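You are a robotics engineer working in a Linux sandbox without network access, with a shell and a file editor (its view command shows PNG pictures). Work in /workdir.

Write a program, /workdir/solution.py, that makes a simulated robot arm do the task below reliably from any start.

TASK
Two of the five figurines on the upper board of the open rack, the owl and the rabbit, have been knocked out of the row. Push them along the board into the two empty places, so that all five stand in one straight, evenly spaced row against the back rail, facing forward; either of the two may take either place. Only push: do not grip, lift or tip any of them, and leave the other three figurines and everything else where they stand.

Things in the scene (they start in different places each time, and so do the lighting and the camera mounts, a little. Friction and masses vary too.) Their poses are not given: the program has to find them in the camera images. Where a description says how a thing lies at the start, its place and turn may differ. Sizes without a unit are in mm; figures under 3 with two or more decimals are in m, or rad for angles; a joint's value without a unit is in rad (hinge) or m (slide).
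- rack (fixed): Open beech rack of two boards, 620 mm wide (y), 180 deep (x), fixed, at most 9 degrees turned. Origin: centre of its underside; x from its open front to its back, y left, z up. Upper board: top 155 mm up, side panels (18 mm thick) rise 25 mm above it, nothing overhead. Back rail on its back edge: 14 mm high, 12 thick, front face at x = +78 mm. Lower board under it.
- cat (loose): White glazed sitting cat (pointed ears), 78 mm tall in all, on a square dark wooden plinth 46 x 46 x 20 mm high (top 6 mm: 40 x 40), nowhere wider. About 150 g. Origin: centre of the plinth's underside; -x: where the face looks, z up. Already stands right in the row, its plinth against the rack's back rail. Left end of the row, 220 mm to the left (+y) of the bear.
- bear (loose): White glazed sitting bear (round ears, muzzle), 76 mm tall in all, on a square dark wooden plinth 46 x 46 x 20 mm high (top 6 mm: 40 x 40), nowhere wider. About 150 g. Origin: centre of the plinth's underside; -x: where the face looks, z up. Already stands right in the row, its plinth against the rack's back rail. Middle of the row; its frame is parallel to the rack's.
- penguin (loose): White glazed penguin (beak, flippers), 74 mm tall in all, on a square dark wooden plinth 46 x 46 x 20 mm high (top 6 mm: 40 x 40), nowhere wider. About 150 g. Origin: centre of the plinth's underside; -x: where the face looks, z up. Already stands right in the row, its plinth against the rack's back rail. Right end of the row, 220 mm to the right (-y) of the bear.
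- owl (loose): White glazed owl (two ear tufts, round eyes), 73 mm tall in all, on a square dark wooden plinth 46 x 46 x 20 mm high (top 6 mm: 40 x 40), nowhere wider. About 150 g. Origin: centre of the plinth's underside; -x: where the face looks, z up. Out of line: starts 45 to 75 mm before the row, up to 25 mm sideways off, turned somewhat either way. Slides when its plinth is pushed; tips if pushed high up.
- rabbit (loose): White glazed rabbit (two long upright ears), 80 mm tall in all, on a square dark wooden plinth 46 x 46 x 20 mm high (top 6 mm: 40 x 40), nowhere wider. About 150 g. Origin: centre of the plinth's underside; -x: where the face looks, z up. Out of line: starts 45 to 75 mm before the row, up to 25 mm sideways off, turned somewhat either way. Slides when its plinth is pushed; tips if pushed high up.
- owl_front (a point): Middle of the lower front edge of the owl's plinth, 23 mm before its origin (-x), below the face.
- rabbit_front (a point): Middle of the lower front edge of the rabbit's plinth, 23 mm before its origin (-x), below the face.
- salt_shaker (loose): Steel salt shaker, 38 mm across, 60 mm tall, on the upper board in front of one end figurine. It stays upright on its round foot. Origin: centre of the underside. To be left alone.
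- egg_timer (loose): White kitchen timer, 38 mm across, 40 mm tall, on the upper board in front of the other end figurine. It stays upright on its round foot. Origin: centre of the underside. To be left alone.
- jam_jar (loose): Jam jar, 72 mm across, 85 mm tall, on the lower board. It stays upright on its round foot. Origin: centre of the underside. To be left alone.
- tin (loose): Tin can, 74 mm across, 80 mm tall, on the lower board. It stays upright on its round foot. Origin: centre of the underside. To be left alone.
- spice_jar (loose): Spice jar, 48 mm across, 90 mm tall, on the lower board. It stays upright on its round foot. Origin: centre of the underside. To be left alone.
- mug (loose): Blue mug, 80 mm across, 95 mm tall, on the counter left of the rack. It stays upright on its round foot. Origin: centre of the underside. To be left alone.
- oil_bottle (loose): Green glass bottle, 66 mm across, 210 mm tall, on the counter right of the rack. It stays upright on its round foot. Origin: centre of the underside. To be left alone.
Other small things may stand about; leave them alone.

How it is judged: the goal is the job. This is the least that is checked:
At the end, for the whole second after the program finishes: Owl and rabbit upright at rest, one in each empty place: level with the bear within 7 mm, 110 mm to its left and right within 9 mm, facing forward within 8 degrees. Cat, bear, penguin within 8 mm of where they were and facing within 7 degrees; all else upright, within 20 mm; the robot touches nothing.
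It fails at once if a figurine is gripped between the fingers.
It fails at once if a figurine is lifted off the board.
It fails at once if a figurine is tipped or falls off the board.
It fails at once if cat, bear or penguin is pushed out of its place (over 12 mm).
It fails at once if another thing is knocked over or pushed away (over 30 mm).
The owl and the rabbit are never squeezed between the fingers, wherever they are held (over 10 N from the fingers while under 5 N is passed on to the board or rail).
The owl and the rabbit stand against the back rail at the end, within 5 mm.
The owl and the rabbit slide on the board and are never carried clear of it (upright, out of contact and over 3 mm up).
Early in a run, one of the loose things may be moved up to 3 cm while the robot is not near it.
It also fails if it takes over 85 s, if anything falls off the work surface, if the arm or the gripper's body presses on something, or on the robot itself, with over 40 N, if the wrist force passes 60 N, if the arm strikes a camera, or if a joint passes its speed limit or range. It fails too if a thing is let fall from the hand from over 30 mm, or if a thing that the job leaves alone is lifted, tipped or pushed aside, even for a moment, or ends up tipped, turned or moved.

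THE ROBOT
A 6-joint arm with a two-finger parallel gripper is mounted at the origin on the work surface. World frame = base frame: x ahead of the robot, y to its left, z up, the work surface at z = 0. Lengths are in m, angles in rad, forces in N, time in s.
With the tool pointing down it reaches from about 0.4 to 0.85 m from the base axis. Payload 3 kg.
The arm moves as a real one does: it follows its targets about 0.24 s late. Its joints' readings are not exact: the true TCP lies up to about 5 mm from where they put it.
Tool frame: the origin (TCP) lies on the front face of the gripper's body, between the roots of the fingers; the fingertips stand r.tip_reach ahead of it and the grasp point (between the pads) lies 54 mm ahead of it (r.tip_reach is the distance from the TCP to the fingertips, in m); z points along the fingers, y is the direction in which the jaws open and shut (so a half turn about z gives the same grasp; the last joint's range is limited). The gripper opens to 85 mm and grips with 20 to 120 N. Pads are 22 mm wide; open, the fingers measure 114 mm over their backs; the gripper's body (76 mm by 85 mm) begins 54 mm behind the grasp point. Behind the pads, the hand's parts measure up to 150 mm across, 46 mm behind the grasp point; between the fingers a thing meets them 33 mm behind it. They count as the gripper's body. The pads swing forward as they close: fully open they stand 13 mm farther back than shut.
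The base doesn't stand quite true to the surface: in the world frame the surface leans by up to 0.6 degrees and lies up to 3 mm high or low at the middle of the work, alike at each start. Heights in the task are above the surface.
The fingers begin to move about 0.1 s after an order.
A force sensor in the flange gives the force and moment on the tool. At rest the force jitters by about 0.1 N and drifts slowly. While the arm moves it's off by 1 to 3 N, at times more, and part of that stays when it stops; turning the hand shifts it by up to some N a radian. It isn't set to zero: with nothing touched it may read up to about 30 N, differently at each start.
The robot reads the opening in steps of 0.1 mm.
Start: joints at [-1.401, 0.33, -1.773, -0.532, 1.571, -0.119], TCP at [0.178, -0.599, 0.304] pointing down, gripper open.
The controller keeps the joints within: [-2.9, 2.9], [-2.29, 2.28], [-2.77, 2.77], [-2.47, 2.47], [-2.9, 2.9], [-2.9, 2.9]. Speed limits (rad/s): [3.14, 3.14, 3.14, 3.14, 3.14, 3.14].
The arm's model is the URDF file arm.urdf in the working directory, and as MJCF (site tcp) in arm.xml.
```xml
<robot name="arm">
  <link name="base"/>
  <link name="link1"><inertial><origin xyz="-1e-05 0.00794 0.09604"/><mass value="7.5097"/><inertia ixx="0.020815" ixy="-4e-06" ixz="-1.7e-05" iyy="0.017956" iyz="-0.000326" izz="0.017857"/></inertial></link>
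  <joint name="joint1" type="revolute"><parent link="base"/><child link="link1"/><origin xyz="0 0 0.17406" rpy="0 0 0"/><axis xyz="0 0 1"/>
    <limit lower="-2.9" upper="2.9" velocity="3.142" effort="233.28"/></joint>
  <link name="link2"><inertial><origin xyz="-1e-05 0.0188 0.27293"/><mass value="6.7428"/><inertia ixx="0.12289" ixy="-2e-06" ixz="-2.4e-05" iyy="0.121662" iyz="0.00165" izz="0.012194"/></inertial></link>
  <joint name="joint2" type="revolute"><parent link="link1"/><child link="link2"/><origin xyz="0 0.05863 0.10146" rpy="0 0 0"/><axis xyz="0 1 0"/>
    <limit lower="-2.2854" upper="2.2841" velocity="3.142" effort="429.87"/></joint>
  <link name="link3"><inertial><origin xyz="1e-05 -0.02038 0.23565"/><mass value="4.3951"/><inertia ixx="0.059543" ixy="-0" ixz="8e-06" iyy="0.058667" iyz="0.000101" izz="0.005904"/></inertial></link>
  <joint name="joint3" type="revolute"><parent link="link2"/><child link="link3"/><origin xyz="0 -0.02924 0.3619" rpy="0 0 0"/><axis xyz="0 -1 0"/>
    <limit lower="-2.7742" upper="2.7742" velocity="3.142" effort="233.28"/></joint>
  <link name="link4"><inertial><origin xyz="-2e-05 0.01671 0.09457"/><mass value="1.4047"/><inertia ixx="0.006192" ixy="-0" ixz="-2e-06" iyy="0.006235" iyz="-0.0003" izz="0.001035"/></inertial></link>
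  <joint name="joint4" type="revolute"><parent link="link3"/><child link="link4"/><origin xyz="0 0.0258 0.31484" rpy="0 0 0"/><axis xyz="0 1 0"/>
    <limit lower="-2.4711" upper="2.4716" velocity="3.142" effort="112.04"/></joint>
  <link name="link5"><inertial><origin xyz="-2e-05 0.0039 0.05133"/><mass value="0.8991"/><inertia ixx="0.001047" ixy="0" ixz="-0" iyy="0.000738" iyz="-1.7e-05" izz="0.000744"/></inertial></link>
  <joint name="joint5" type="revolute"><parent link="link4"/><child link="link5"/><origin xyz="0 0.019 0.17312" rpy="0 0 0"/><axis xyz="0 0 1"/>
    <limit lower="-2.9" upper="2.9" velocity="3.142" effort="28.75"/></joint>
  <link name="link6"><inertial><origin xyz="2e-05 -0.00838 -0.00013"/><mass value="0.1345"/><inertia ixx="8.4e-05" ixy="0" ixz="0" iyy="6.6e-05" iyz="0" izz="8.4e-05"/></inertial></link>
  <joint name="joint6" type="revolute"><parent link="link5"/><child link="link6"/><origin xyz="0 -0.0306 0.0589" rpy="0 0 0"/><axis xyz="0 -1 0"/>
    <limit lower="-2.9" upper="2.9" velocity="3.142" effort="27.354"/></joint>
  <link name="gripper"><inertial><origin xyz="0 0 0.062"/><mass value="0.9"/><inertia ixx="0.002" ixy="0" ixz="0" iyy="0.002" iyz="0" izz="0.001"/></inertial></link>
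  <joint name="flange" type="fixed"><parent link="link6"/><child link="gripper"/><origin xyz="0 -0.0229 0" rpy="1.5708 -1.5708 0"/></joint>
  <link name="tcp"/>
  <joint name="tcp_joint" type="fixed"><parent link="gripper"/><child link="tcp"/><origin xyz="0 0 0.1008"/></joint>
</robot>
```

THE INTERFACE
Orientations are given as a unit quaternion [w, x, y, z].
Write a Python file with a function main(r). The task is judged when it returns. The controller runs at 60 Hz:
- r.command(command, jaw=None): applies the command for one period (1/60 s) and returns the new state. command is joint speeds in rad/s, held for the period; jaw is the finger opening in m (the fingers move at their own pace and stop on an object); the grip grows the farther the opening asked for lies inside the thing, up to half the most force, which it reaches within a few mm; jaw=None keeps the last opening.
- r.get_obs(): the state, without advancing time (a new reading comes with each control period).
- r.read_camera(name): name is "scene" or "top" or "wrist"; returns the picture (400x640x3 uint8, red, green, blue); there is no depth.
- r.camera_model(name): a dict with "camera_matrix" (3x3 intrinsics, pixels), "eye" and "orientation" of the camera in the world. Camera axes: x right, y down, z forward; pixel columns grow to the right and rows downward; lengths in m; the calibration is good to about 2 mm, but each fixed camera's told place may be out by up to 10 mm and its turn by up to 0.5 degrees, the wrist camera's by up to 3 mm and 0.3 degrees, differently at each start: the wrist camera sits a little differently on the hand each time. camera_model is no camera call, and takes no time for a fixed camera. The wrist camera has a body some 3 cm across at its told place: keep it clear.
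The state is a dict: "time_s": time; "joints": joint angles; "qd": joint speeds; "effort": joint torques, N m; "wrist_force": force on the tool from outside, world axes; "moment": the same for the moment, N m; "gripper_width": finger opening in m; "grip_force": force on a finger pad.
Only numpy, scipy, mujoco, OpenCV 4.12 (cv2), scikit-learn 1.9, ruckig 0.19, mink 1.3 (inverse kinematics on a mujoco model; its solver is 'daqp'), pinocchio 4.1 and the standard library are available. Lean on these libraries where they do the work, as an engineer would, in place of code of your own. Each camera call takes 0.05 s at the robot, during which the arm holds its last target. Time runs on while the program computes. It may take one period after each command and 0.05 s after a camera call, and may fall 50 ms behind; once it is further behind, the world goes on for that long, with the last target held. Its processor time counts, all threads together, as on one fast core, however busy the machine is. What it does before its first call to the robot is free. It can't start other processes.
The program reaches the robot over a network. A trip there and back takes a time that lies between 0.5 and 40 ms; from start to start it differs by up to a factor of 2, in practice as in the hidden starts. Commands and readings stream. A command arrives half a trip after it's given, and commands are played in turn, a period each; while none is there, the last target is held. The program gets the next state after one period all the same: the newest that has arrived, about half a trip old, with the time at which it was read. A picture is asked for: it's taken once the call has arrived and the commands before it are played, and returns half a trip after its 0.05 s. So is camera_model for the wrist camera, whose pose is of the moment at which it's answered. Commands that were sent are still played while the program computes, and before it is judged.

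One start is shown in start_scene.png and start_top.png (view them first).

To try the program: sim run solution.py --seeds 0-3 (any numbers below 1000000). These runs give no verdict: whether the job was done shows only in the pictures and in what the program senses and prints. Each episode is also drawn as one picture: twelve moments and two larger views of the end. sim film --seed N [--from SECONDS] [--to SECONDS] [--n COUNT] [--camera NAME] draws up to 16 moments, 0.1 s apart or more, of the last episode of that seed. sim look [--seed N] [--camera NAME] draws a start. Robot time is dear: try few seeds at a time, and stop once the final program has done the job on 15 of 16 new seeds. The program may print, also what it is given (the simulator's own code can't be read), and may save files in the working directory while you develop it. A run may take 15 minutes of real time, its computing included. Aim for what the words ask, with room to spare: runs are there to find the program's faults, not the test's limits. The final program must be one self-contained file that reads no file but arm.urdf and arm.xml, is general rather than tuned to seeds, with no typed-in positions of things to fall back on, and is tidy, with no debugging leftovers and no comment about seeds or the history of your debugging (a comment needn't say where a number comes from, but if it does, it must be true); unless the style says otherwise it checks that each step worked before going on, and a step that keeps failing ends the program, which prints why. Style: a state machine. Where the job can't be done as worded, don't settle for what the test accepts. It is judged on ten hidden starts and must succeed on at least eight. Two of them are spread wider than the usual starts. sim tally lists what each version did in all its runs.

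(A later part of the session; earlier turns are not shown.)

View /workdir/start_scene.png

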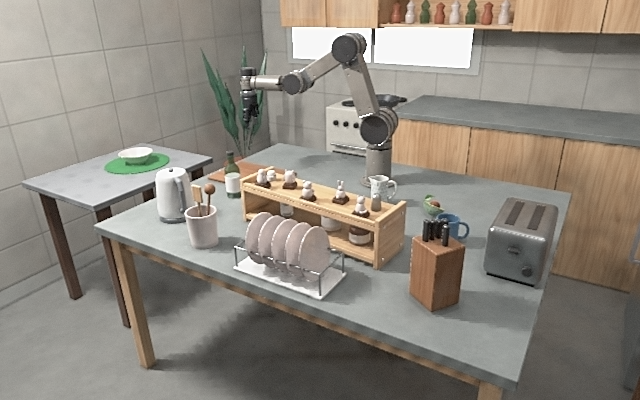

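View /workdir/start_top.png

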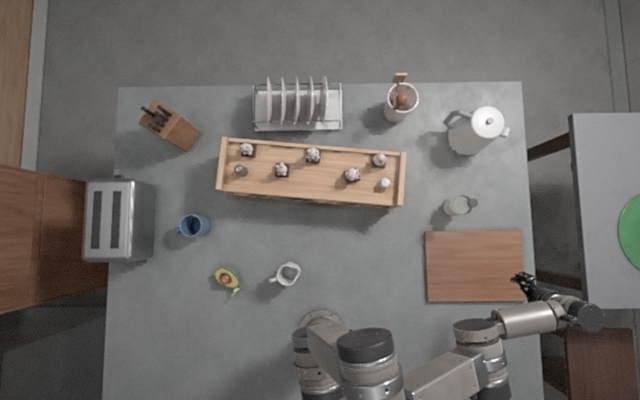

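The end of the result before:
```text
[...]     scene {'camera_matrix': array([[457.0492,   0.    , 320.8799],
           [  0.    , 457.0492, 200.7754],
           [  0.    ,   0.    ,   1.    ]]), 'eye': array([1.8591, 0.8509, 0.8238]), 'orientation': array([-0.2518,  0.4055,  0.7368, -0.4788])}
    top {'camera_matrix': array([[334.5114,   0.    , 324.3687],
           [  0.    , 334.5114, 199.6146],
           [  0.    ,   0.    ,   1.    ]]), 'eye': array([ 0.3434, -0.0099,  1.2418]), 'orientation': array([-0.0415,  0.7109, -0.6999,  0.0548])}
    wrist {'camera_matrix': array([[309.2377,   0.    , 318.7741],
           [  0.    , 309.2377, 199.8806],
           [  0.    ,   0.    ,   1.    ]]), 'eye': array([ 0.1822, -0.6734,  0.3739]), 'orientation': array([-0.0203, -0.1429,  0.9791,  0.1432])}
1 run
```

```bash
cd /workdir; cat > dev/k.py <<'E'
import numpy as np, mujoco, cv2
from scipy.spatial.transform import Rotation as Rot
np.set_printoptions(precision=4,suppress=True)
m=mujoco.MjModel.from_xml_path('arm.xml'); d=mujoco.MjData(m)
def fk(q):
    d.qpos[:]=q; mujoco.mj_kinematics(m,d); mujoco.mj_comPos(m,d); return d.site_xpos[0].copy(), d.site_xmat[0].reshape(3,3).copy()
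q0=np.array([-1.4009,  0.3304, -1.7733, -0.5317,  1.5708, -0.119 ])
p,R=fk(q0); print(p,R)
Rc=Rot.from_quat([-0.0203, -0.1429,  0.9791,  0.1432],scalar_first=True).as_matrix()
print(R.T@(np.array([ 0.1822, -0.6734,  0.3739])-p), R.T@Rc)
def ik(p,R,q):
    q=q.copy()
    for i in range(200):
        pp,RR=fk(q); e=np.r_[p-pp,Rot.from_matrix(R@RR.T).as_rotvec()]
        J=np.zeros((6,6)); mujoco.mj_jacSite(m,d,J[:3],J[3:],0)
        dq=J.T@np.linalg.solve(J@J.T+1e-5*np.eye(6),e); q+=dq*min(1,.2/(abs(dq).max()+1e-9))
    return q,np.abs(e).max(),np.linalg.svd(J)[1][-1]
s=np.sign((R.T@(np.array([ 0.1822, -0.6734,  0.3739])-p))[0])
for x in (.38,.45,.55,.65):
  for yaw,t,z in ((0,0,.42),(0,15,.42),(0,20,.16),(90,8,.16),(-90,8,.16)):
    R=Rot.from_euler('ZY',[yaw,-t],degrees=True).as_matrix()@np.diag([s,-s,-1])
    print(x,yaw,t,z,*ik(np.array([x,0,z])-.0726*R[:,2],R,np.array([0,.33,-1.77,-.53,1.57,0])))
K=np.array([[334.5114,0,324.3687],[0,334.5114,199.6146],[0,0,1]]);eye=np.array([ 0.3434, -0.0099,  1.2418]);Rt=Rot.from_quat([-0.0415,  0.7109, -0.6999,  0.0548],scalar_first=True).as_matrix()
for u,v in [(273,158),(244,177),(314,173),(279,282),(165,215)]:
    ray=Rt@np.linalg.solve(K,[u,v,1]); print(eye+ray*(0.18-eye[2])/ray[2])
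ims=[cv2.imread(f) for f in ['start_top.png']+[f'pics/look_{i}.png' for i in (1,2,3)]]
o=[]
for im in ims:
    lab=cv2.cvtColor(im,cv2.COLOR_BGR2Lab); h=cv2.cvtColor(im,cv2.COLOR_BGR2HSV)
    o.append(np.hstack([cv2.resize(im[120:250,160:450],None,fx=2.5,fy=2.5,interpolation=cv2.INTER_CUBIC),cv2.cvtColor(cv2.resize(np.clip((lab[120:250,160:450,2].astype(int)-120)*6,0,255).astype(np.uint8),None,fx=2.5,fy=2.5),cv2.COLOR_GRAY2BGR)]))
cv2.imwrite('dev/t.png',np.vstack(o))
E
python3 dev/k.py
```

View /workdir/dev/t.png

```text
[ 0.178  -0.5989  0.3033] [[ 0.2849 -0.9586 -0.0002]
 [-0.9586 -0.2849  0.0012]
 [-0.0012 -0.0002 -1.    ]]
[ 0.0725  0.0172 -0.0707] [[ 0.0008 -0.9585 -0.2851]
 [ 1.      0.0011 -0.0008]
 [ 0.001  -0.2851  0.9585]]
0.38 0 0 0.42 [-0.1965 -0.4886 -1.894   0.1654  1.5708 -0.1965] 1.6653345369377348e-16 0.20375653293609544
0.38 0 15 0.42 [-0.233  -0.6743 -2.1738 -0.1837  1.6306 -0.2254] 2.3463630094063516e-16 0.18533706655834395
0.38 0 20 0.16 [-0.2479  0.4748 -2.9603 -2.2035  1.6548 -0.2335] 1.942890293094024e-16 0.04083938041532758
0.38 90 8 0.16 [-0.2787 -0.1773 -2.6056 -0.8189  1.705  -1.8521] 1.4895536980576906e-16 0.11853735325086376
0.38 -90 8 0.16 [-0.1129 -0.1232 -2.6308 -0.9526  1.4321  1.4568] 2.606188036002426e-16 0.11439242980944392
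0.45 0 0 0.42 [-0.1656 -0.286  -1.7799  0.0769  1.5708 -0.1656] 1.1102230246251565e-16 0.19583476715364503
0.45 0 15 0.42 [-0.1908 -0.4402 -2.0834 -0.3297  1.6199 -0.1844] 2.7090215563364343e-16 0.20219975939781032
0.45 0 20 0.16 [-0.2006  0.3918 -2.7237 -1.8873  1.639  -0.1888] 1.9939242794170097e-16 0.09225572046813332
0.45 90 8 0.16 [-0.2353  0.0418 -2.4199 -0.8581  1.7066 -1.8083] 1.601494118609073e-16 0.1550034177928248
0.45 -90 8 0.16 [-0.0952  0.0773 -2.4361 -0.956   1.4318  1.4747] 3.03895336439991e-16 0.15180184440931307
0.55 0 0 0.42 [-0.1353 -0.0048 -1.5455  0.0301  1.5708 -0.1353] 2.220446049250313e-16 0.1778050063498088
0.55 0 15 0.42 [-0.1516 -0.1351 -1.8795 -0.4325  1.6099 -0.1465] 5.503624563717504e-16 0.20088158616339657
0.55 0 20 0.16 [-0.1577  0.4704 -2.4006 -1.6453  1.6245 -0.1483] 2.572288894507087e-16 0.156631723242385
0.55 90 8 0.16 [-0.1924  0.2834 -2.1162 -0.8019  1.7078 -1.7651] 4.108905931227932e-16 0.19850868411695818
0.55 -90 8 0.16 [-0.0777  0.3045 -2.1264 -0.871   1.4316  1.4923] 3.470325910503697e-16 0.19478050386892426
0.65 0 0 0.42 [-0.1144  0.2793 -1.2168  0.0747  1.5708 -0.1144] 2.220446049250313e-16 0.1474396566252522
0.65 0 15 0.42 [-0.1258  0.1448 -1.5986 -0.4324  1.6033 -0.1216] 3.4470879221498525e-16 0.18371427285602537
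0.65 0 20 0.16 [-0.13    0.6008 -2.0631 -1.4394  1.6151 -0.1222] 3.472856931700579e-16 0.20490537671880563
0.65 90 8 0.16 [-0.1628  0.5011 -1.7702 -0.6777  1.7086 -1.7352] 3.100841952468984e-16 0.19689569225517503
0.65 -90 8 0.16 [-0.0657  0.5147 -1.7777 -0.7308  1.4315  1.5044] 5.420990993320888e-17 0.19537694488955448
[0.6229 0.14   0.18  ]
[0.5583 0.2309 0.18  ]
[0.5756 0.0059 0.18  ]
[0.2297 0.1077 0.18  ]
[0.4317 0.4732 0.18  ]
```

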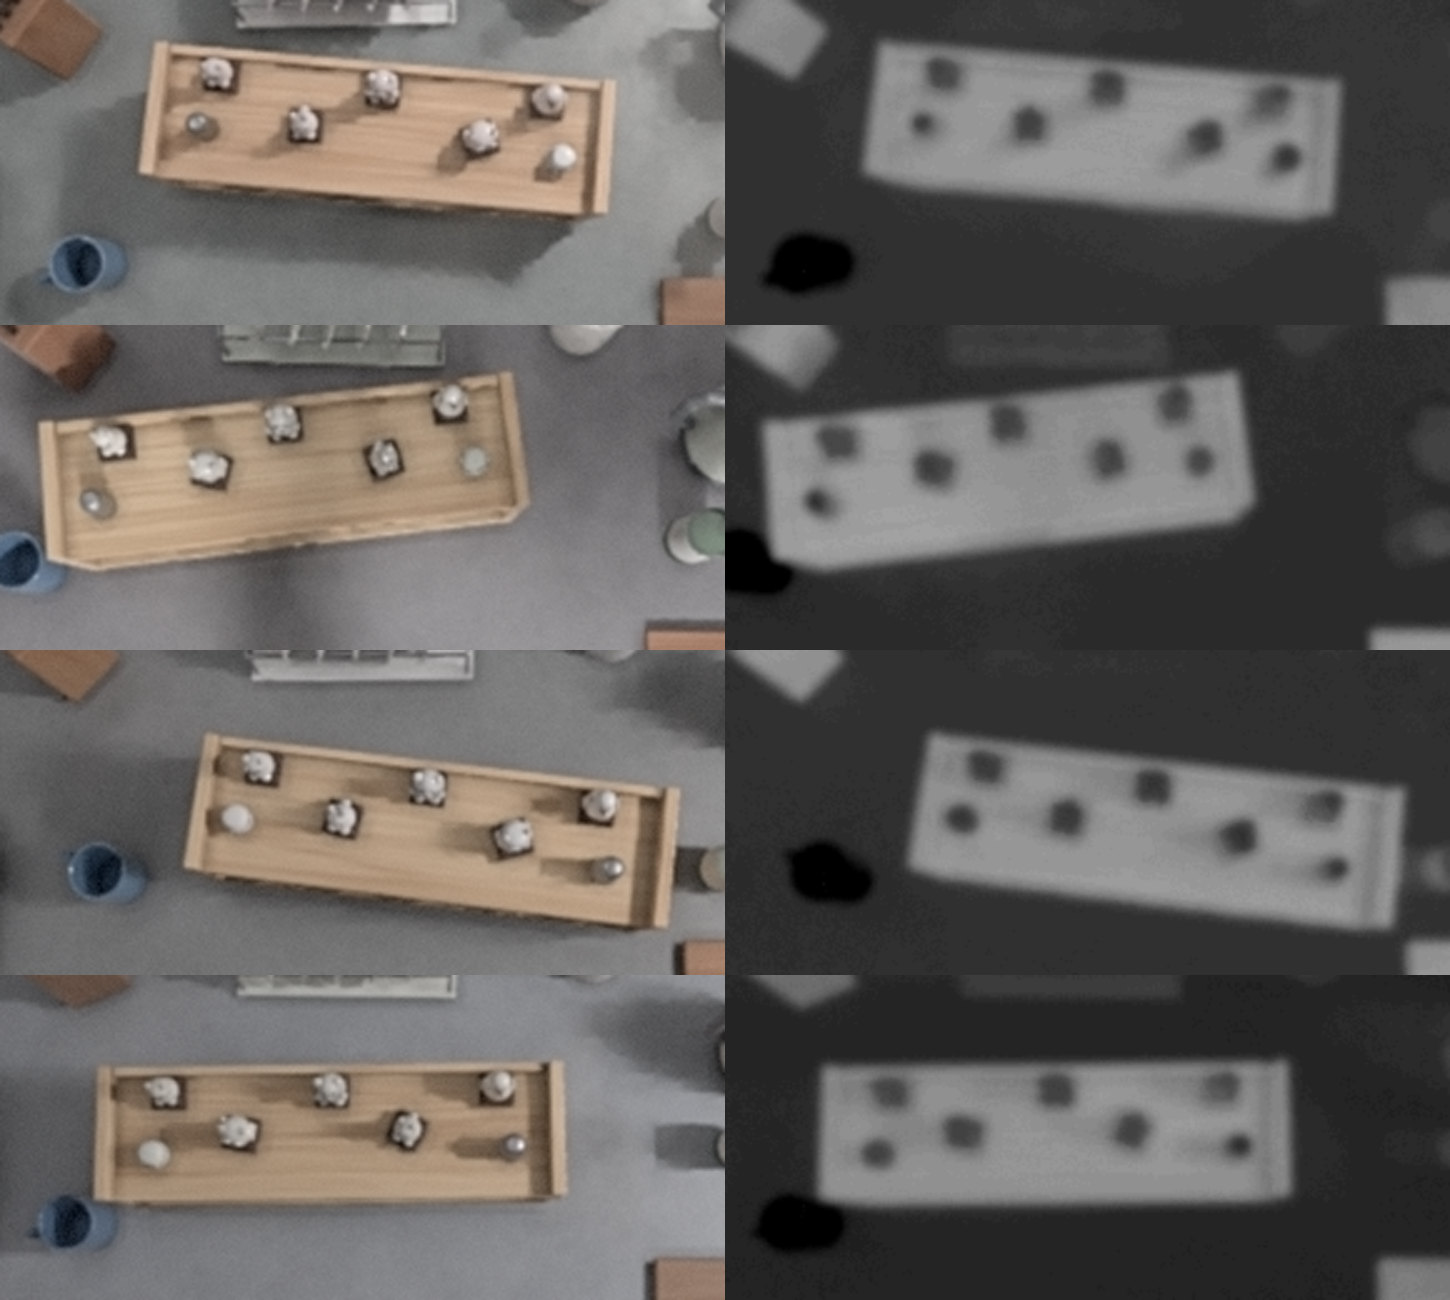

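```bash
cd /workdir; cat > dev/base.py <<'E'
import numpy as np, cv2, mujoco, pickle
from scipy.spatial.transform import Rotation as Rot
DT=1/60
def rot(yaw,tilt): return Rot.from_euler('ZY',[yaw,-tilt]).as_matrix()@np.diag([1.,-1,-1])
class Arm:
    def __init__(s,r):
        s.m=mujoco.MjModel.from_xml_path('arm.xml'); s.d=mujoco.MjData(s.m); s.r=r
        s.obs=r.get_obs(); s.q=s.obs['joints'].copy(); s.log=[]
    def fk(s,q):
        s.d.qpos[:]=q; mujoco.mj_kinematics(s.m,s.d); R=s.d.site_xmat[0].reshape(3,3).copy()
        return s.d.site_xpos[0]+s.r.tip_reach*R[:,2],R
    def ik(s,p,R,q):
        q=q.copy(); J=np.zeros((6,6))
        for i in range(100):
            pp,RR=s.fk(q); e=np.r_[p-pp,Rot.from_matrix(R@RR.T).as_rotvec()]
            if abs(e).max()<1e-5: break
            mujoco.mj_comPos(s.m,s.d); mujoco.mj_jac(s.m,s.d,J[:3],J[3:],pp,s.m.site_bodyid[0])
            dq=np.linalg.solve(J,e); q+=dq*min(1,.2/abs(dq).max())
        return q
    def step(s,q,jaw=None):
        s.obs=s.r.command((q-s.q)/DT,jaw); s.q=q.copy()
        s.log.append(np.r_[s.obs['time_s'],s.fk(q)[0],s.fk(s.obs['joints'])[0],s.obs['wrist_force']])
    def wait(s,t,jaw=None):
        for i in range(int(t/DT)): s.step(s.q,jaw)
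    def movej(s,q,T,jaw=None):
        q0=s.q.copy()
        for u in np.linspace(0,1,int(T/DT))[1:]: s.step(q0+(q-q0)*u**3*(10-15*u+6*u*u),jaw)
    def movel(s,p,R,T,jaw=None):
        p0,R0=s.fk(s.q); w=Rot.from_matrix(R@R0.T).as_rotvec()
        for u in np.linspace(0,1,int(T/DT))[1:]:
            u=u**3*(10-15*u+6*u*u); s.step(s.ik(p0+(p-p0)*u,Rot.from_rotvec(w*u).as_matrix()@R0,s.q),jaw)
def find_rack(im,c):
    K=c['camera_matrix'];R=Rot.from_quat(c['orientation'],scalar_first=True).as_matrix();eye=c['eye']
    b=cv2.cvtColor(im,cv2.COLOR_RGB2Lab)[...,2]
    for cn in cv2.findContours((b>138).astype(np.uint8),cv2.RETR_EXTERNAL,cv2.CHAIN_APPROX_NONE)[0]:
        ray=np.c_[cn[:,0],np.ones(len(cn))]@np.linalg.inv(K).T@R.T
        P=(eye+ray*((.17-eye[2])/ray[:,2:]))[:,:2]
        ce,sz,a=cv2.minAreaRect(P.astype(np.float32))
        if abs(max(sz)-.62)<.04 and abs(min(sz)-.19)<.04: return np.array(ce),np.radians((a+45)%90-45)
E
cat dev/base.py - > dev/p1.py <<'E'
def main(r):
    np.set_printoptions(precision=4,suppress=True)
    a=Arm(r); shots=[]
    def shot(n='wrist'):
        im=r.read_camera(n); c=r.camera_model(n); shots.append((im,c,a.obs['joints'].copy()))
        p,R=a.fk(a.obs['joints']); Rc=Rot.from_quat(c['orientation'],scalar_first=True).as_matrix()
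        print(n,a.obs['time_s'],R.T@(c['eye']-p),Rot.from_matrix(R.T@Rc).as_rotvec(),'err',p-a.fk(a.q)[0])
        return im,c
    ce,yaw=find_rack(*shot('top')); print(ce,yaw)
    W=lambda x,y,z: np.r_[ce+Rot.from_euler('z',yaw).as_matrix()[:2,:2]@[x,y],.155+z]
    t=np.radians(12)
    a.movel(a.fk(a.q)[0]+[0,0,.13],a.fk(a.q)[1],.8,0.0)
    a.movej(a.ik(W(-.09,0,.2),rot(yaw,np.radians(25)),np.array([0,0,-2,-.5,1.57,0])),2.0); a.wait(.6); shot()
    a.movel(W(-.09,0,.2),rot(yaw,t),.8); a.wait(.6); shot()
    a.movel(W(-.07,.11,.11),rot(yaw,t),1); a.wait(.6,.03); shot()
    a.movel(W(-.07,-.11,.11),rot(yaw,t),1.2); a.wait(.6); shot()
    a.movel(W(-.065,0,.11),rot(yaw,t),1); a.wait(.1)
    a.movel(W(-.065,0,.02),rot(yaw,t),1); a.wait(.6); shot()
    f0=np.mean([l[7:] for l in a.log[-10:]],0); p,R=a.fk(a.q); n0=len(a.log)
    for i in range(200):
        p=p-[0,0,.012*DT]; a.step(a.ik(p,R,a.q))
        if a.obs['wrist_force'][2]-f0[2]>4: break
    a.wait(.05); a.movel(p+[0,0,.008],R,.4); a.wait(.6); shot()
    for l in a.log[n0::3]: print(l[0].round(2),l[3].round(4),l[6].round(4),l[7:]-f0)
    a.movel(W(-.065,0,.11),rot(yaw,t),1)
    a.movel(W(0,.11,.11),rot(yaw+1.57,np.radians(8)),1.5,0.); a.wait(.6); shot()
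    pickle.dump((shots,np.array(a.log),ce,yaw),open('dev/d1.pkl','wb'))
E
sim run dev/p1.py --seeds 1; python3 -c "
import pickle,cv2,numpy as np
s=pickle.load(open('dev/d1.pkl','rb'))[0]
im=[x[0][...,::-1] for x in s]
cv2.imwrite('dev/t.png',np.vstack([np.hstack(im[i:i+2]) for i in range(0,8,2)]))"
```

View /workdir/dev/t.png

```text
seed 1: ran (18.13 s, 0.09 s of it while the program computed)
  peaks (forces smoothed over 0.04 s; joint_speed as a share of its limit): {'wrist_N': 53.06, 'joint_speed': 0.54}
  printed:
    top 0.0 [-0.5187 -0.3265 -1.0104] [0.1326 0.0396 0.2727] err [0. 0. 0.]
    [0.559  0.1377] 0.1347823747094501
    wrist 3.5167 [ 0.0724  0.0171 -0.1432] [-0.226  -0.2276  1.5579] err [ 0.0002 -0.0002  0.0006]
    wrist 4.9667 [ 0.0726  0.0172 -0.1432] [-0.2266 -0.2277  1.5579] err [-0.0001  0.0002  0.0006]
    wrist 6.6167 [ 0.0724  0.0172 -0.1432] [-0.2261 -0.2276  1.5579] err [ 0.0003 -0.      0.0008]
    wrist 8.4667 [ 0.0726  0.0173 -0.1435] [-0.2258 -0.2272  1.558 ] err [-0.0004  0.0001 -0.0003]
    wrist 11.2 [ 0.0724  0.0172 -0.1431] [-0.2262 -0.2277  1.5579] err [0.0005 0.     0.0008]
    wrist 13.6333 [ 0.0726  0.0172 -0.1435] [-0.2258 -0.2272  1.558 ] err [-0.0003 -0.0003 -0.0004]
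    11.28 0.1748 0.1757 [ 0.0689 -0.4671 -0.0048]
    11.33 0.1742 0.1757 [-0.1399 -0.2438 -0.0268]
    11.38 0.1736 0.1756 [ 0.2726 -0.2616  0.1153]
    11.43 0.173 0.1754 [-0.3458 -0.3034 -0.0469]
    11.48 0.1724 0.1752 [ 0.1023 -0.5087  0.2135]
    11.53 0.1718 0.1748 [ 0.1928 -0.7014  0.1575]
    11.58 0.1712 0.1743 [ 0.3041 -0.2112  0.1081]
    11.63 0.1706 0.1738 [-0.3542 -0.3356  0.0637]
    11.68 0.17 0.1733 [-0.3838 -0.7693 -0.2714]
    11.73 0.1694 0.1727 [-0.1462 -0.3837 -0.4226]
    11.78 0.1688 0.1721 [-0.2985 -0.379  -0.4377]
    11.83 0.1682 0.1715 [-0.504  -0.6134  0.28  ]
    11.88 0.1676 0.1709 [-0.3932 -0.3563  0.0033]
    11.93 0.167 0.1703 [-0.1058 -0.614   0.2341]
    11.98 0.1664 0.1697 [-0.069  -0.7162  0.0401]
    12.03 0.1658 0.1691 [ 0.1084 -0.7367  0.2871]
    12.08 0.1652 0.1685 [-0.1199 -0.6654  0.0986]
    12.13 0.1646 0.1679 [-0.4171 -0.443   0.1213]
    12.18 0.164 0.1673 [-0.2792 -0.3542  0.0646]
    12.23 0.1634 0.1667 [-0.6795  0.1512  0.3813]
    12.28 0.1628 0.1661 [-0.4167 -0.1449  0.3904]
    12.33 0.1622 0.1655 [-0.2054 -0.644   0.5008]
    12.38 0.1616 0.1649 [-0.3651 -0.4683  0.0665]
    12.43 0.161 0.1643 [-0.6693 -0.7037  0.7671]
    12.48 0.1604 0.1637 [-0.7219 -0.1118  0.7622]
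    12.53 0.1598 0.1631 [-0.5629 -0.1205  0.6674]
    12.58 0.1592 0.1626 [-0.5713  0.3037  1.8271]
    12.63 0.159 0.1623 [-8.8688 -0.8136 11.9561]
    12.68 0.1591 0.1621 [-18.6839  -2.8508  22.5818]
    12.73 0.1596 0.162 [-27.9006  -5.3326  31.9556]
    12.78 0.1609 0.1619 [-34.46    -6.9589  38.0966]
    12.83 0.1627 0.1619 [-36.4464  -7.7149  39.7854]
    12.88 0.1646 0.1619 [-35.8238  -7.6695  39.6293]
    12.93 0.1661 0.1619 [-36.0676  -7.4676  39.4974]
    12.98 0.1669 0.1619 [-33.9426  -7.6306  33.6809]
    13.03 0.167 0.1622 [-1.3938 -2.0463 17.0601]
    13.08 0.167 0.1624 [6.9624 0.9252 7.9901]
    13.13 0.167 0.1624 [4.7434 0.1641 5.7959]
    13.18 0.167 0.1625 [2.4131 0.1046 2.8988]
    13.23 0.167 0.1625 [ 1.0975 -0.0186  1.5865]
    13.28 0.167 0.1626 [ 0.1859  0.3473 -0.0485]
    13.33 0.167 0.1629 [ 0.1358  0.1108 -0.0957]
    13.38 0.167 0.1634 [-0.8478 -0.0605 -0.7409]
    13.43 0.167 0.1643 [-0.1382  0.0937 -0.0168]
    13.48 0.167 0.1652 [-0.2382 -0.0668 -0.1205]
    13.53 0.167 0.1658 [-0.2176 -0.001  -0.1568]
    13.58 0.167 0.1662 [-0.7068 -0.3014 -0.4771]
    13.63 0.167 0.1665 [-0.4663 -0.4755 -0.7898]
    wrist 16.7667 [ 0.0725  0.0172 -0.1431] [-0.2259 -0.2277  1.5576] err [ 0.0002 -0.      0.001 ]
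seed 1 drawn, picture: /workdir/pics/film_2_1.png
1 run
```

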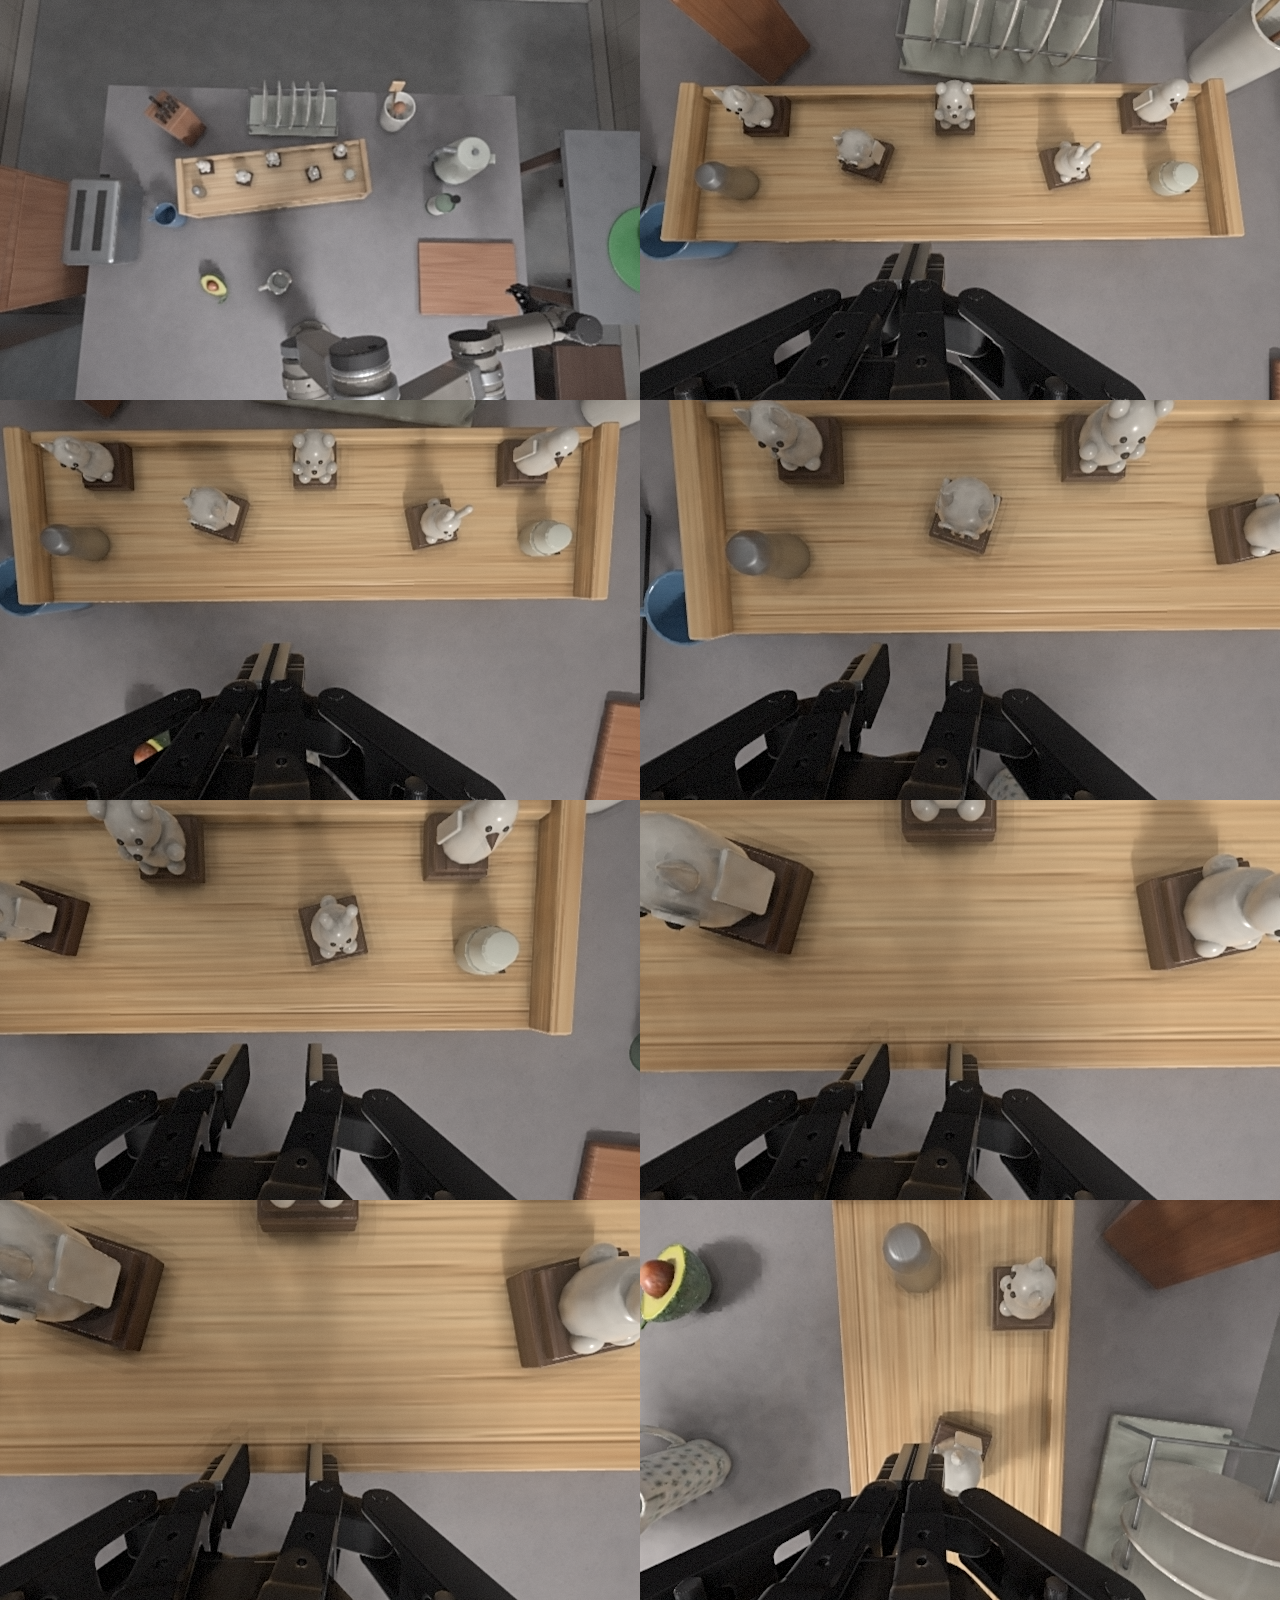

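```bash
cd /workdir; cat > solution.py <<'E'
"""Push the owl and the rabbit into the two empty places of the row on the rack.

The top camera finds the rack; the wrist camera fits a model of the plinths to its pictures.
The two fingertips, held apart at a fixed opening, steer a plinth to the back rail in short
strokes with a look after each, and seat it by feel. What sideways error is left is pushed out
along the rail.

Most poses are in the row frame: origin under the bear, x to the back rail, y left, z up.
A planar pose is (x, y, yaw). Units are m, rad, s and N.
"""
from collections import deque
from enum import Enum, auto

import cv2
import mink
import mujoco
import numpy as np
import ruckig
from scipy.optimize import least_squares
from scipy.spatial.transform import Rotation

# The rack and the figurines.
RACK_SIZE = (0.180, 0.620)
BOARD_HEIGHT = 0.155
ROW_IN_RACK = 0.055
SPACING = 0.110
HALF = 0.023
PLINTH = np.array([(sx * half, sy * half, z)
                   for half, heights in ((HALF, (0.0, 0.014)), (0.020, (0.020,)))
                   for z in heights for sx in (-1, 1) for sy in (-1, 1)])

# The hand.
DT = 1 / 60
SETTLE = 0.4
TILT = np.radians(12)           # leans the hand away from a figurine, so only the tips meet it
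PAD_HALF_WIDTH = 0.011
TIP_LEAD = PAD_HALF_WIDTH * np.cos(TILT)    # pushing edge, ahead of the middle of the tips
TIP_DROP = PAD_HALF_WIDTH * np.sin(TILT)    # lowest edge, below the middle of the tips
FRONT_JAW = 0.028
SIDE_JAW = 0.010
SKIM = 0.004                    # lowest edge of the tips above the board while pushing
HOVER = 0.110                   # tips above the board while travelling and inspecting
FRONT_GAP = 0.009
SIDE_GAP = 0.004

# Speeds and forces.
TRAVEL_SPEED = 0.25
DESCENT_SPEED = 0.08
PUSH_SPEED = 0.025
FEEL_SPEED = 0.003
FEEL_FORCE = 2.0
BUMP_FORCE = 7.0

# Steering a plinth.
STROKE = 0.010
RAIL_STANDOFF = 0.003
MAX_CRAB = np.radians(27)       # travel direction off the plinth's axis that friction allows
EASY_CRAB = np.radians(12)
MAX_LEAN = np.radians(25)
TURN_RESISTANCE = 0.028 ** 2    # squared radius of the plinth's sliding friction
PUSH_ARM = 0.021                # farthest the push can act from the middle of the front face

# What counts as placed, and when to give up.
SIDEWAYS_TOLERANCE = 0.003
DEPTH_TOLERANCE = 0.002
YAW_TOLERANCE = np.radians(3)
MAX_SHIFT = 0.018               # beyond this the hand does not fit between two figurines
MAX_STROKES = 18
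MAX_PUSHES = 6
MAX_RETRIES = 2
TIME_LIMIT = 82.0


class StepFailed(Exception):
    """A step did not do what it should have."""


# ---------------------------------------------------------------- geometry

def transform(position, rotation):
    matrix = np.eye(4)
    matrix[:3, :3] = rotation.as_matrix()
    matrix[:3, 3] = position
    return matrix


def planar(pose, z=0.0):
    return transform((pose[0], pose[1], z), Rotation.from_euler("z", pose[2]))


def apply(matrix, points):
    return points @ matrix[:3, :3].T + matrix[:3, 3]


def heading(yaw):
    return np.array([np.cos(yaw), np.sin(yaw)])


def hand_pose(pose, z, tilt=TILT):
    """Fingertip frame at a planar pose, pointing down and forward, the camera in front."""
    return planar(pose, z) @ transform((0, 0, 0), Rotation.from_euler("YX", (-tilt, np.pi)))


def behind(plinth, gap, face=0.0):
    """Planar hand pose square to the plinth, `gap` from it, pushing `face` off its axis."""
    yaw = plinth[2] + face
    return np.append(plinth[:2] - (HALF + TIP_LEAD + gap) * heading(yaw), yaw)


def gap_between(hand, plinth):
    """Distance from the nearer fingertip to the plinth's front face."""
    edge = hand[:2] + TIP_LEAD * heading(hand[2])
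    skew = PUSH_ARM * abs(np.sin(hand[2] - plinth[2]))
    return (plinth[:2] - edge) @ heading(plinth[2]) - HALF - skew


def rail_clearance(plinth):
    return HALF - plinth[0] - HALF * np.abs(heading(plinth[2])).sum()


def next_stroke(plinth, place_y):
    """The plinth's pose after one stroke towards its place that two fingertips can enforce."""
    x, y, yaw = plinth
    to_go = -x - RAIL_STANDOFF
    bearing = np.arctan2(place_y - y, max(to_go - 0.006, 0.008))
    crab = np.clip(bearing - yaw, -MAX_CRAB, MAX_CRAB)
    course = heading(yaw + crab)
    length = min(STROKE, to_go / course[0])

    # Lean into a steep course, but be square again before the rail.
    lean_limit = min(MAX_LEAN, np.radians(1200) * max(to_go - length * course[0] - 0.003, 0.0))
    lean = np.sign(bearing) * np.clip(abs(bearing) - EASY_CRAB, 0.0, lean_limit)
    moments = np.array([-PUSH_ARM, PUSH_ARM]) * np.cos(crab) - HALF * np.sin(crab)
    turn = np.clip(lean - yaw, *(length * moments / TURN_RESISTANCE))
    return np.append(plinth[:2] + length * course, yaw + turn)


# ---------------------------------------------------------------- vision

class View:
    """A picture with its camera."""

    def __init__(self, image, model):
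        self.image = image
        self.intrinsics = np.asarray(model["camera_matrix"])
        rotation = Rotation.from_quat(model["orientation"], scalar_first=True)
        self.from_world = np.linalg.inv(transform(model["eye"], rotation))

    def project(self, frame, points):
        rays = apply(self.from_world @ frame, points) @ self.intrinsics.T
        return rays[:, :2] / rays[:, 2:]


def sample(image, pixels):
    """Image values at an (n, m, 2) array of pixels; zero outside the image."""
    return cv2.remap(image, pixels.astype(np.float32), None, cv2.INTER_LINEAR)


def find_row(view):
    """Rough row frame, from the yellow rectangle of the rack in the top picture."""
    cell = 0.004
    xs, ys = np.arange(0.2, 1.0, cell), np.arange(-0.7, 0.7, cell)
    grid = np.stack(np.meshgrid(xs, ys, [BOARD_HEIGHT + 0.015], indexing="ij"), -1)
    pixels = view.project(np.eye(4), grid.reshape(-1, 3)).reshape(len(xs), len(ys), 2)
    yellow = cv2.cvtColor(view.image, cv2.COLOR_RGB2Lab)[..., 2].astype(np.float32) - 128
    plan = sample(np.clip(yellow, 0, 20), pixels)

    offsets = np.stack(np.mgrid[-45:46, -92:93], -1) * cell
    best = (-1.0, None)
    for yaw in np.radians(np.arange(-14, 15, 1.0)):
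        inside = np.abs(offsets @ planar((0, 0, yaw))[:2, :2]) < np.array(RACK_SIZE) / 2
        template = inside.all(-1).astype(np.float32)
        _, score, _, (j, i) = cv2.minMaxLoc(cv2.matchTemplate(plan, template, cv2.TM_CCOEFF_NORMED))
        if score > best[0]:
            best = (score, np.append((xs[i], ys[j]) - offsets[0, 0], yaw))
    if best[0] < 0.6:
        raise StepFailed("the rack is not in the top picture")
    return planar(best[1], BOARD_HEIGHT) @ planar((ROW_IN_RACK, 0, 0))


class PlinthView(View):
    """A wrist picture, searched for the outlines of dark plinths against the beech board."""

    def __init__(self, image, model):
        super().__init__(image, model)
        red, blue = image[..., 0].astype(np.float32), image[..., 2].astype(np.float32)
        woody = (red - blue) > 0.25 * red
        self.light = red / np.percentile(red[woody], 70) if woody.any() else 0 * red
        self.board = (woody & (self.light > 0.45)).astype(np.float32)
        self.dark = ((self.light < 0.55) & (red > blue)).astype(np.float32)

    def outline(self, frame):
        """Points on a plinth's silhouette, with their pixels and outward normals."""
        corners = self.project(frame, PLINTH)
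        hull = cv2.convexHull(corners.astype(np.float32), returnPoints=False)[:, 0]
        points, normals = [], []
        for a, b in zip(hull, np.roll(hull, -1)):
            along = corners[b] - corners[a]
            length = np.linalg.norm(along)
            for share in np.arange(2.0, length - 1.9, 2.0) / length:
                points.append(PLINTH[a] + share * (PLINTH[b] - PLINTH[a]))
                normals.append(np.array([along[1], -along[0]]) / length)
        points = np.array(points)
        return points, self.project(frame, points), np.array(normals)

    def search(self, row, guess, reach, turn):
        """Best planar pose on a grid of +-reach and +-turn about the guess."""
        step = max(0.001, max(reach) / 25)
        shifts = np.stack(np.meshgrid(*(np.arange(-r, r + 1e-9, step) for r in reach), [0.0]), -1)
        shifts = shifts.reshape(-1, 3)
        centre = np.array([[guess[0], guess[1], 0.007]])
        moves = self.project(row, centre + shifts) - self.project(row, centre)
        best = (-1.0, None)
        for yaw in guess[2] + np.linspace(-turn, turn, 2 * int(turn / np.radians(5)) + 3):
            _, pixels, normals = self.outline(row @ planar((guess[0], guess[1], yaw)))
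            pixels, normals = pixels[::2] + moves[:, None], normals[::2]
            scores = (sample(self.dark, pixels - 2 * normals)
                      * sample(self.board, pixels + 2 * normals)).mean(1)
            k = scores.argmax()
            if scores[k] > best[0]:
                best = (scores[k], np.append(guess[:2] + shifts[k, :2], yaw))
        return best[1]

    def edges(self, frame, reach):
        """Outline points that have a plinth-to-board edge within `reach` pixels, and the edges."""
        points, pixels, normals = self.outline(frame)
        steps = np.arange(-reach - 2.5, reach + 2.6, 0.5)
        lines = pixels[:, None] + steps[:, None] * normals[:, None]
        light, dark, board = (sample(m, lines) for m in (self.light, self.dark, self.board))
        slope = (light[:, 6:-4] - light[:, 4:-6]) * (dark[:, 1:-9] > 0.7) * (board[:, 10:] > 0.7)
        peak = slope.argmax(1)
        near = np.abs(np.arange(slope.shape[1]) - peak[:, None]) <= 2
        weights = np.clip(slope, 1e-6, None) * near
        offsets = weights @ steps[5:-5] / weights.sum(1)
        seen = slope.max(1) > 0.08
        return points[seen], (pixels + offsets[:, None] * normals)[seen], normals[seen]

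    def fit(self, frames_of, start, what):
        """Parameters for which the plinths at frames_of(parameters) match the picture."""
        def misfit(parameters, found):
            return np.concatenate([((self.project(frame, points) - pixels) * normals).sum(1)
                                   for frame, (points, pixels, normals)
                                   in zip(frames_of(parameters), found)])

        parameters = np.asarray(start, float)
        for reach in (5, 3, 2):
            found = [self.edges(frame, reach) for frame in frames_of(parameters)]
            if min(len(points) for points, _, _ in found) < 12:
                raise StepFailed(f"too little of {what} is seen")
            result = least_squares(misfit, parameters, args=(found,), loss="soft_l1", f_scale=0.3,
                                   x_scale="jac", max_nfev=10, ftol=1e-3)
            parameters = result.x
        spread = 0.5 * np.sqrt(np.diag(np.linalg.pinv(result.jac.T @ result.jac)))
        if np.median(np.abs(result.fun)) > 0.6 or spread[:2].max() > 0.001:
            raise StepFailed(f"the outline of {what} does not fit the picture")
        return parameters

    def locate(self, row, guess, reach, turn):
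        """Planar pose of the plinth near the guess, its yaw within 45 degrees of forward."""
        start = self.search(row, np.asarray(guess, float), reach, turn)
        pose = self.fit(lambda pose: [row @ planar(pose)], start, "the figurine's plinth")
        pose[2] = (pose[2] + np.pi / 4) % (np.pi / 2) - np.pi / 4
        return pose

    def refine_row(self, row, places, reach):
        """Row frame from the figurines standing at the given y; three also give its roll."""
        def moved(p):
            roll = p[4] if len(p) > 4 else 0.0
            return row @ transform(p[:3], Rotation.from_euler("ZX", (p[3], roll)))

        def frames_of(p):
            frame = moved(p)
            return [frame @ planar((0, y, 0)) for y in places]

        def pixels_of(frames):
            return np.ravel([self.project(frame, np.zeros((1, 3))) for frame in frames])

        rough = pixels_of([row @ planar(self.search(row, np.array([0, y, 0]), (reach, reach), 0.03))
                           for y in places])
        start = least_squares(lambda p: pixels_of(frames_of(p)) - rough, np.zeros(2 + len(places)),
                              x_scale="jac", max_nfev=8).x
        return moved(self.fit(frames_of, start, "the standing figurines"))
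E
cat > dev/v.py <<'E'
import sys,pickle,time; sys.path.insert(0,'.')
from solution import *
np.set_printoptions(precision=4,suppress=True)
s=pickle.load(open('dev/d1.pkl','rb'))[0]
t=time.process_time(); row=find_row(View(*s[0][:2])); print(row,time.process_time()-t)
def draw(v,frames):
    im=cv2.resize(v.image[...,::-1],None,fx=2,fy=2,interpolation=cv2.INTER_CUBIC)
    for f in frames:
        for p in v.outline(f)[1]: cv2.circle(im,tuple((p*2+.5).round().astype(int)),0,(0,0,255),-1)
        for p in v.edges(f,2)[1]: cv2.circle(im,tuple((p*2+.5).round().astype(int)),1,(0,255,0),-1)
    return im
o=[]
for i,pl,sides in [(1,(-.22,0,.22),(1,-1)),(2,(-.22,0,.22),(1,-1)),(3,(0,.22),(1,)),(4,(0,-.22),(-1,)),(5,None,(1,-1)),(7,None,(1,))]:
    t=time.process_time(); v=PlinthView(*s[i][:2])
    if pl: row=v.refine_row(row,pl,.025)
    print(i,row[:3,3],Rotation.from_matrix(row[:3,:3]).as_euler('ZYX',degrees=True),time.process_time()-t)
    fr=[row@planar((0,y,0)) for y in pl or []]
    for y in (pl or []): print('   single',v.locate(row,(0,y,0),(.005,.005),.05)*[1e3,1e3,57.3])
    for sd in sides:
        t=time.process_time(); p=v.locate(row,(-.06,sd*.11,0),(.06,.06),.78); print('  ',p*[1e3,1e3,57.3],time.process_time()-t); fr.append(row@planar(p))
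    o.append(draw(v,fr)[:560])
cv2.imwrite('dev/t.png',np.vstack([o[0],o[2],o[4]]))
E
python3 dev/v.py
```

View /workdir/dev/t.png

```text
[[ 0.9925 -0.1219  0.      0.6106]
 [ 0.1219  0.9925  0.      0.1427]
 [ 0.      0.      1.      0.155 ]
 [ 0.      0.      0.      1.    ]] 0.22633651
1 [0.6279 0.1348 0.1649] [ 8.2015  0.     -0.031 ] 0.038567559999999945
   single [  -0.374  -220.0772   -0.2717]
   single [0.5376 0.0039 0.5429]
   single [ -0.0588 220.0836  -0.4023]
   [-50.15    99.5344 -19.2226] 0.05117881000000013
   [ -63.1779 -124.1532   12.9948] 0.05461171000000009
2 [0.6299 0.1355 0.1651] [8.7151 0.0003 0.0196] 0.044679410000000086
   single [   0.4987 -219.5606    1.9601]
   single [ 2.2324 -0.1538 -0.1668]
   single [ -0.0358 220.114   -0.8681]
   [-52.2076 100.3822 -20.089 ] 0.05977827000000002
   [ -66.3156 -123.8346   11.8259] 0.060079930000000115
3 [0.6338 0.1365 0.1651] [9.4437 0.     0.0196] 0.043207949999999995
   single [ 0.0337 -0.1146 -0.2742]
   single [  0.2419 220.0834  -1.1895]
   [-52.6018 100.6515 -20.0868] 0.0727846299999999
4 [0.6274 0.1345 0.1652] [9.4116 0.     0.0196] 0.04052427000000014
   single [ 0.2152  0.0244 -1.1047]
   single [   0.0894 -220.0967   -2.033 ]
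   [ -65.1201 -123.3977   11.7379] 0.07423849999999987
5 [0.6274 0.1345 0.1652] [9.4116 0.     0.0196] 0.0016384400000000188
   [-48.847  101.4594 -20.3286] 0.13443918
   [ -65.3147 -122.4171   11.5644] 0.12791759000000003
7 [0.6274 0.1345 0.1652] [9.4116 0.     0.0196] 0.001413480000000078
   [-48.6806  94.1978 -14.1351] 0.07051244999999984
```

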